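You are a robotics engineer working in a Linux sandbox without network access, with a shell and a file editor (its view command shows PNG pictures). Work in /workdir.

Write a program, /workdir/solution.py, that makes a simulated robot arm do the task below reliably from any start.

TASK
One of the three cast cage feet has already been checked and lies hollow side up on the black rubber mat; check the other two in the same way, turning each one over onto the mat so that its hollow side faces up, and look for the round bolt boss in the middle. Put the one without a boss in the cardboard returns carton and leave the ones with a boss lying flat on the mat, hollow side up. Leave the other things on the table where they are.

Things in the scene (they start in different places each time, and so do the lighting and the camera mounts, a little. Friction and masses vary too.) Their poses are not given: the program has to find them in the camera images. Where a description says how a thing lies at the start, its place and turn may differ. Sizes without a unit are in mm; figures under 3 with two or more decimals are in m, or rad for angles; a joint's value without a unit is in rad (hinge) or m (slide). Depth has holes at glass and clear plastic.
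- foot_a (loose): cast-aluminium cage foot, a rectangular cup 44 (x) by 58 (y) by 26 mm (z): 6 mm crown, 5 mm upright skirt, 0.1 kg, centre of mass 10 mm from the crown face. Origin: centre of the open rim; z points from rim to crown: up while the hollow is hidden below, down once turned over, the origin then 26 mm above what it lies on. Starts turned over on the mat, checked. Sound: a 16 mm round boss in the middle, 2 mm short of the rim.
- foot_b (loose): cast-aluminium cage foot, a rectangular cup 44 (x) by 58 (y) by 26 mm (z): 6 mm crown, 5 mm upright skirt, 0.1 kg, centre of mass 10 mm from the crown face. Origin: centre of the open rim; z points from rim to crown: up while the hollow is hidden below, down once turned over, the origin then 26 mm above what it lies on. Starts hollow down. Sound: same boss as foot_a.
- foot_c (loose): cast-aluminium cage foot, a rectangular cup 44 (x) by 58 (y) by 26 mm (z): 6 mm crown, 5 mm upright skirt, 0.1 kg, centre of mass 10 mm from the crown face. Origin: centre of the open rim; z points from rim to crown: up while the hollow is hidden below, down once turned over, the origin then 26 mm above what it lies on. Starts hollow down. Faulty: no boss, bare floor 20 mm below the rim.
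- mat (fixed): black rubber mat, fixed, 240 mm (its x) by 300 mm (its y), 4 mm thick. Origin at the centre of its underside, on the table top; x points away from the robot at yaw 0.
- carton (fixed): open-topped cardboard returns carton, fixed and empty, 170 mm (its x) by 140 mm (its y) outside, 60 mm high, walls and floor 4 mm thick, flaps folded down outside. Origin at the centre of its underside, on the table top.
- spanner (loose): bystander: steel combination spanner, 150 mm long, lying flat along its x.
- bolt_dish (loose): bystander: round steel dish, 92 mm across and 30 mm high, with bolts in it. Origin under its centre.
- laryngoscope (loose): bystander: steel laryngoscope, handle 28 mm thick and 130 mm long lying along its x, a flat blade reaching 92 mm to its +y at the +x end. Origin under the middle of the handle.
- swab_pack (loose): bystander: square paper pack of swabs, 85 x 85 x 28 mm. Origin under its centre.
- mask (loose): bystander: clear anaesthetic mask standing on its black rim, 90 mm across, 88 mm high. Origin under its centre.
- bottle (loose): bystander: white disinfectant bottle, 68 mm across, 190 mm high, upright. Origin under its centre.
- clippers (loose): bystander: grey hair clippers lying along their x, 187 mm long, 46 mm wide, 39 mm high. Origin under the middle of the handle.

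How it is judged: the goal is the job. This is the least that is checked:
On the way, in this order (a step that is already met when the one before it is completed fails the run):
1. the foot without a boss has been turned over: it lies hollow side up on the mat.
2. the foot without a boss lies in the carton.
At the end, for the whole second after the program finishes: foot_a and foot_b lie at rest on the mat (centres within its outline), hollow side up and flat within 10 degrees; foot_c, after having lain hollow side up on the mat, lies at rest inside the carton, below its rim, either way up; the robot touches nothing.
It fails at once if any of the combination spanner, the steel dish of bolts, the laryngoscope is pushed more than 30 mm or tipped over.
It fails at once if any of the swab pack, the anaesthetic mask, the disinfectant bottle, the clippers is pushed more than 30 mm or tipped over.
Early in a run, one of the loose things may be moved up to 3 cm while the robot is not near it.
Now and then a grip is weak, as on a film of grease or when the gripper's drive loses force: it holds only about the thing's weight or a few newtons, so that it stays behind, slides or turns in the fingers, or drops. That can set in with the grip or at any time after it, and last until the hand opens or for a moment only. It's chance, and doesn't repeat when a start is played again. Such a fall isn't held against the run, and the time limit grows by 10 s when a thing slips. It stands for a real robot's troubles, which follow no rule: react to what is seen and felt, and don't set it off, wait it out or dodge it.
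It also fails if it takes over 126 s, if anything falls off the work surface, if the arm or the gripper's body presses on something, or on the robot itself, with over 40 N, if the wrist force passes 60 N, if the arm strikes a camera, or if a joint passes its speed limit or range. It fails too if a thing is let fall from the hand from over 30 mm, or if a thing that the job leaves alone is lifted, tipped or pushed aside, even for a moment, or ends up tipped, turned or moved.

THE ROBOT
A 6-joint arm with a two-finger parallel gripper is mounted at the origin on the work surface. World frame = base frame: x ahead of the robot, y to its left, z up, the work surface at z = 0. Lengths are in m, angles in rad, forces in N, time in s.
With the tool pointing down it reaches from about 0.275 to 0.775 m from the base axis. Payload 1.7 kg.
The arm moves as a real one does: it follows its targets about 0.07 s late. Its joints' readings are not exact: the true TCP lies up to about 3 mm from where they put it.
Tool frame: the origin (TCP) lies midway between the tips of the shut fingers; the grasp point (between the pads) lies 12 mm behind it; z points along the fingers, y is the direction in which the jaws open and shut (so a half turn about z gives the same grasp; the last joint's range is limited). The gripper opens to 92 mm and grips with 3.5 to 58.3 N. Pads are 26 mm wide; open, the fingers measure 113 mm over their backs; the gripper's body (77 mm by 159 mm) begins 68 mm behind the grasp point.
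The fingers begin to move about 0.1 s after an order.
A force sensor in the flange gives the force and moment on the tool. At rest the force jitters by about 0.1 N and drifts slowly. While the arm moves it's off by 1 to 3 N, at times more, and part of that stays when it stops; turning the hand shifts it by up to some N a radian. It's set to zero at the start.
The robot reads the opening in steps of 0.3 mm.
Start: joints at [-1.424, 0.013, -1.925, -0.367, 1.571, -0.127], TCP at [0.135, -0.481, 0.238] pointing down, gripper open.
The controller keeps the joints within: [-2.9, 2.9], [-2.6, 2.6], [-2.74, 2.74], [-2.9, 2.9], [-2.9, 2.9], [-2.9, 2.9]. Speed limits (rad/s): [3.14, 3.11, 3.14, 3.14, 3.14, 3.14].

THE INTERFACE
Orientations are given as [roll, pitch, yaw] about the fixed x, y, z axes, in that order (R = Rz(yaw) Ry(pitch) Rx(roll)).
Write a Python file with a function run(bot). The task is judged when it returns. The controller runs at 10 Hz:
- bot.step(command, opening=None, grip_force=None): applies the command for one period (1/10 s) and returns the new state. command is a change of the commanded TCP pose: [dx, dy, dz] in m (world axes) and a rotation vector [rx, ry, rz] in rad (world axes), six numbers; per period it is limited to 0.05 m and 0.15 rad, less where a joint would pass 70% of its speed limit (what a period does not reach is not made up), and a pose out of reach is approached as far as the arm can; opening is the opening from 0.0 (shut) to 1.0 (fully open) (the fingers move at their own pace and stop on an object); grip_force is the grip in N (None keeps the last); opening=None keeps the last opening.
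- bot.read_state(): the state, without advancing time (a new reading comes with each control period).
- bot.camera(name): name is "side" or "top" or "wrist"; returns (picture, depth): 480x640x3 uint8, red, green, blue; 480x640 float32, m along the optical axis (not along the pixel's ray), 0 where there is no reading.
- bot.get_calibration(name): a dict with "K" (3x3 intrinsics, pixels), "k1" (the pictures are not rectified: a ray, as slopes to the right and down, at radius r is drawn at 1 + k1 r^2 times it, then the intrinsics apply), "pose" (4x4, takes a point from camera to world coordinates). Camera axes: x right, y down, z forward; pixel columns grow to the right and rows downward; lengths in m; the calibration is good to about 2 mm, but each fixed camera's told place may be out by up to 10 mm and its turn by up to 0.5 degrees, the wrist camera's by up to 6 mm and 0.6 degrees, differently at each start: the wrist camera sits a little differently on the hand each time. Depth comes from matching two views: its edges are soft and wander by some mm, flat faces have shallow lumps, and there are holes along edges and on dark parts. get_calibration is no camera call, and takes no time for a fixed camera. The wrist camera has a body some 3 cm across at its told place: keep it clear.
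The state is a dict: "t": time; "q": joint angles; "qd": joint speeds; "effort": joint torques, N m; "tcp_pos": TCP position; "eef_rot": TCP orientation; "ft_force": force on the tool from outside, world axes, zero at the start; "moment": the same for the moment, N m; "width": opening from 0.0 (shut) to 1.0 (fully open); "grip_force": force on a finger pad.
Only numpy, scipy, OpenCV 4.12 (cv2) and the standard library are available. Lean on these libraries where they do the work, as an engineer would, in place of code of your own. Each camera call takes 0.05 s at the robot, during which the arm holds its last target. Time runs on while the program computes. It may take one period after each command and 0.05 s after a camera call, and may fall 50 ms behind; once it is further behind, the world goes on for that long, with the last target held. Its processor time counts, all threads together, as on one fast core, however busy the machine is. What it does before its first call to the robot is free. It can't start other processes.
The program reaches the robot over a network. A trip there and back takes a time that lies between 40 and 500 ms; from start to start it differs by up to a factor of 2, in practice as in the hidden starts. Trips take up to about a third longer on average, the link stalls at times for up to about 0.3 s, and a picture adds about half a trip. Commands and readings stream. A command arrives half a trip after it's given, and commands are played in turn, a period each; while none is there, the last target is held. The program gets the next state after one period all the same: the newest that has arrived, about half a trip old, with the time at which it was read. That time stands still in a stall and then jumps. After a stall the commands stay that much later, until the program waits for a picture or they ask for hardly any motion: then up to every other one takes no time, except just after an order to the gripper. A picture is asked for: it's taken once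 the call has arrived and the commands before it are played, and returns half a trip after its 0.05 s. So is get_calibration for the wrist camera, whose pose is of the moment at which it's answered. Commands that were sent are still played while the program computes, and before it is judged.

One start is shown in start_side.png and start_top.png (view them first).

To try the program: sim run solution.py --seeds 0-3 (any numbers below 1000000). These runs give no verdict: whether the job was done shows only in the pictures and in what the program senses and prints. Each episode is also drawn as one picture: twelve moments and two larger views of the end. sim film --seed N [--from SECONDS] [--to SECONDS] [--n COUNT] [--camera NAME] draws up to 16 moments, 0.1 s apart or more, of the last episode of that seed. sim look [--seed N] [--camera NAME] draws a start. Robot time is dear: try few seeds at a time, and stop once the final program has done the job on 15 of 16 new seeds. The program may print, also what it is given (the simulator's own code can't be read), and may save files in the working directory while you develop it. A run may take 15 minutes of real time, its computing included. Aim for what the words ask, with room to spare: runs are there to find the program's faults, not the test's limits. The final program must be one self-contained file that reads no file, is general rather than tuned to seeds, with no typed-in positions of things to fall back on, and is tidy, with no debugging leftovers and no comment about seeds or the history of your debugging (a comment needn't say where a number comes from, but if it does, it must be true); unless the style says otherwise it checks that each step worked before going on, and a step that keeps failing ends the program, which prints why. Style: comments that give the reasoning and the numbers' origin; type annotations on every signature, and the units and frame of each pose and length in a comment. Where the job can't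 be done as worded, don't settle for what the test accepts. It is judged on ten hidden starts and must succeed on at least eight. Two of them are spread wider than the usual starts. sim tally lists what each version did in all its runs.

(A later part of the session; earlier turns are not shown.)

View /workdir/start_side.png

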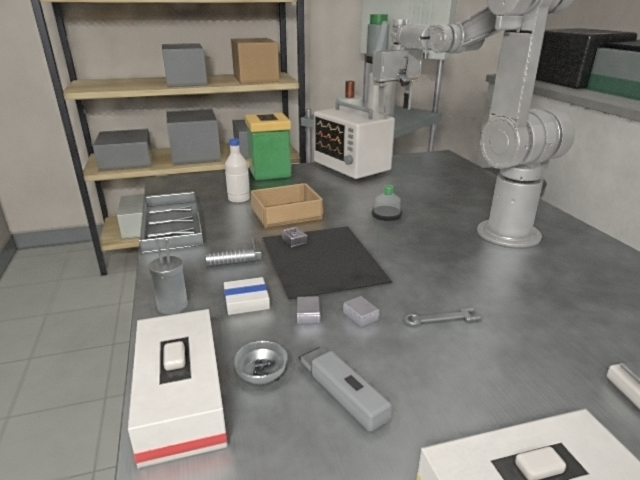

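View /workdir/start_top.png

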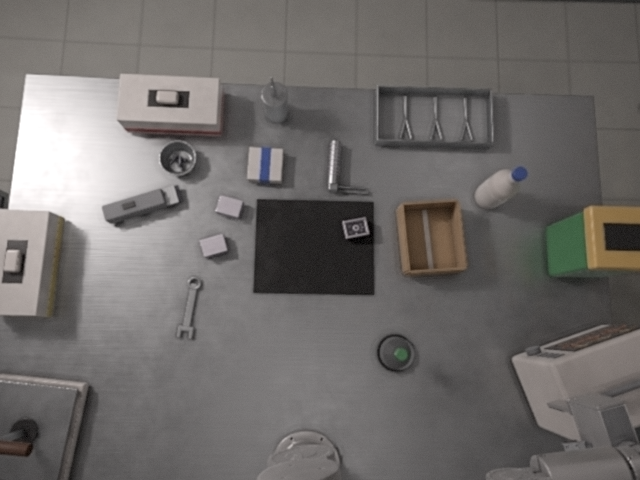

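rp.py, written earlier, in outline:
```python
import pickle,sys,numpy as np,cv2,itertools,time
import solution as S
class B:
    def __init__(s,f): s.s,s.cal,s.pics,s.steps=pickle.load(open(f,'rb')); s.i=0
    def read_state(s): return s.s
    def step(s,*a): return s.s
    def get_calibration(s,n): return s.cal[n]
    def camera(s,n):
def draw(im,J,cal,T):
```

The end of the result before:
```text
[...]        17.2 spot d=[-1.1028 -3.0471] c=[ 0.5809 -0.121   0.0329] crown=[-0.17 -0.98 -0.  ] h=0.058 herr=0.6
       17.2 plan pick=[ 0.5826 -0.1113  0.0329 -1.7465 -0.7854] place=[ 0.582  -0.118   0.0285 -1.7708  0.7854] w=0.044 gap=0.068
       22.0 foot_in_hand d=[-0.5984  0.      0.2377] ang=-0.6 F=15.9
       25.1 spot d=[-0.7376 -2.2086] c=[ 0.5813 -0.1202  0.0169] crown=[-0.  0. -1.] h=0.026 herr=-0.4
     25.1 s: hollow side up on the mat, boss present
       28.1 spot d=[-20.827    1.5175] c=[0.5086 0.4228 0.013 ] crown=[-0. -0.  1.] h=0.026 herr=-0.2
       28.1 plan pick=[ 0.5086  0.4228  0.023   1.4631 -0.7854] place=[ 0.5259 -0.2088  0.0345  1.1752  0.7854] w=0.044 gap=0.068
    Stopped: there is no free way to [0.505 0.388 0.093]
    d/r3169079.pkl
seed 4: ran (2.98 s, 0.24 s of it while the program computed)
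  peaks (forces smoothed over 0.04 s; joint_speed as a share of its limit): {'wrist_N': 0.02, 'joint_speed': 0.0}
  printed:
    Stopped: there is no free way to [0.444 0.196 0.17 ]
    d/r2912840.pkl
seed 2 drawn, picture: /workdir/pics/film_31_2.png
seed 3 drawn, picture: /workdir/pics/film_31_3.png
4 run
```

```bash
cd /workdir; cat > dbg.py <<'E'
from rp import *
def why(J,poses,gap):
    q,links,u=S.arm_posture(poses);print('usable',u.mean(), q[~u][[0,-1]] if not u.all() else '', 'links',J.scene.clears(links,.058,.05),'body',J.scene.clears(J.body@S.hand_rotation(poses).transpose(0,2,1)+poses[:,None,:3],.012,.008))
    g=J.scene.grown[14][J.scene.cells(links)];k=links[...,2]-.05<g
    if k.any():print(links[k][0],g[k][0])
for f,a,b in (('d/r2894076.pkl',None,[0.455,0.216,.33,-.2,0]),('d/r2912840.pkl',None,[.444,.196,.33,0,0]),('d/r3169079.pkl',[.54,.42,.17,-1.3,0],[.505,.388,.17,1.46,-.785])):
    J=S.Job(B(f));a=J.arm.pose+[0,0,.08,0,0] if a is None else np.array(a);print(a)
    for e in (0,.05,.12):why(J,S.raised(S.line(a,np.array(b)),e),.092)
E
python3 dbg.py
cat > cal.txt <<'E'

import pickle
np.set_printoptions(precision=1,suppress=True)
def run(bot):
    J=Job(bot);p=[q for q in J.scene.foot_places if J.scene.mat.inset(q)>0][0];a=azimuth(p);A=J.arm
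    A.follow(trajectory([A.pose,raised(A.pose,.1),np.r_[p,.34,a,0]],.3))
    for yaw,tilt,h,back in ((-1.57,0,.13,.035),(-1.57,0,.21,.035),(0,0,.13,.035),(1.57,0,.13,.035),(1.57,-LEAN,.13,.06),(-1.57,-LEAN,.13,.06)):
        g=np.r_[p-back*heading(a+yaw)[:2],h,a+yaw,tilt]
        A.follow(trajectory([A.pose,np.r_[A.pose[:2],.2,A.pose[3:]],np.r_[g[:2],.2,g[3:]],g],.3))
        for k in range(2):
            f=feet_in(J.look(),p)[0];print(yaw,round(tilt,1),h,np.array([(f.centre[:2]-p)@heading(a+k)[:2] for k in (0,np.pi/2)])*1e3,'%.1f'%(J.height_errors[-1]*1e3))
E
cat solution.py cal.txt > cal.py; sim run cal.py --seeds 6-7
```

```text
[ 0.1352 -0.4811  0.33   -1.297   0.    ]
usable 0.7692307692307693 [[-0.8692 -0.6229 -2.1105  0.0832  1.5708  0.0004]
 [-0.3565 -0.618  -2.1085  0.0803  1.5708  0.2709]] links True body True
usable 0.7692307692307693 [[-0.8692 -0.5955 -1.9375  0.2288  1.5708  0.0004]
 [-0.3565 -0.5911 -1.9356  0.2263  1.5708  0.2709]] links True body True
usable 0.7692307692307693 [[-0.8692 -0.5225 -1.6696  0.4236  1.5708  0.0004]
 [-0.3565 -0.5186 -1.6678  0.4216  1.5708  0.2709]] links True body True
[ 0.1352 -0.4811  0.3299 -1.297   0.    ]
usable 0.7631578947368421 [[-0.8732 -0.6242 -2.1111  0.084   1.5708 -0.095 ]
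 [-0.3617 -0.6235 -2.1107  0.0836  1.5708  0.1225]] links True body True
usable 0.7631578947368421 [[-0.8732 -0.5967 -1.938   0.2295  1.5708 -0.095 ]
 [-0.3617 -0.5961 -1.9377  0.2291  1.5708  0.1225]] links True body True
usable 0.7631578947368421 [[-0.8732 -0.5235 -1.6701  0.4242  1.5708 -0.095 ]
 [-0.3617 -0.5229 -1.6698  0.4239  1.5708  0.1225]] links True body True
[ 0.54  0.42  0.17 -1.3   0.  ]
usable 0.6585365853658537 [[ 0.5852  0.6372 -1.8529 -1.4046  1.4956  0.1415]
 [ 0.3693  0.6836 -1.9418 -1.5461  2.1568 -0.8017]] links True body True
usable 0.6585365853658537 [[ 0.5852  0.5135 -1.8375 -1.2655  1.4956  0.1415]
 [ 0.3693  0.5418 -1.9434 -1.4059  2.1568 -0.8017]] links True body True
usable 0.6585365853658537 [[ 0.5852  0.3707 -1.7724 -1.0576  1.4956  0.1415]
 [ 0.3693  0.3709 -1.9005 -1.192   2.1568 -0.8017]] links True body True
seed 6: ran (27.69 s, 1.12 s of it while the program computed)
  peaks (forces smoothed over 0.04 s; joint_speed as a share of its limit): {'wrist_N': 1.45, 'joint_speed': 0.54}
  printed:
    -1.57 0 0.13 [ 5.6 -5. ] -0.3
    -1.57 0 0.13 [ 5.6 -7.5] -0.4
    -1.57 0 0.21 [ 6.9 -3.4] -0.1
    -1.57 0 0.21 [ 5.9 -7.5] 0.0
    0 0 0.13 [ 5.3 -4.8] -0.3
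    0 0 0.13 [ 4.5 -4.9] -0.4
    1.57 0 0.13 [ 4.2 -5.8] -0.2
    1.57 0 0.13 [ 4.9 -5.9] -0.4
    1.57 -0.8 0.13 [ 4.7 -4.2] -0.6
    1.57 -0.8 0.13 [ 5.1 -4.3] 0.6
    -1.57 -0.8 0.13 [ 5.7 -7.3] 0.4
    -1.57 -0.8 0.13 [ 6.3 -6.8] 0.5
seed 7: ran (25.97 s, 1.01 s of it while the program computed)
  peaks (forces smoothed over 0.04 s; joint_speed as a share of its limit): {'wrist_N': 1.52, 'joint_speed': 0.55}
  printed:
    -1.57 0 0.13 [8.4 3.3] -1.0
    -1.57 0 0.13 [8.6 2.9] -1.1
    -1.57 0 0.21 [7.4 5.1] -1.1
    -1.57 0 0.21 [4.2 3.4] -1.0
    0 0 0.13 [6.8 1.3] -1.1
    0 0 0.13 [7.5 4.2] -1.1
    1.57 0 0.13 [4.3 2.9] -1.6
    1.57 0 0.13 [6.4 1.6] -1.0
    1.57 -0.8 0.13 [6.1 4.1] -1.1
    1.57 -0.8 0.13 [5.9 4. ] -0.3
    -1.57 -0.8 0.13 [5.9 1.2] -0.4
    -1.57 -0.8 0.13 [7.3 1.3] -0.4
seed 6 drawn, picture: /workdir/pics/film_33_6.png
seed 7 drawn, picture: /workdir/pics/film_33_7.png
2 run
```

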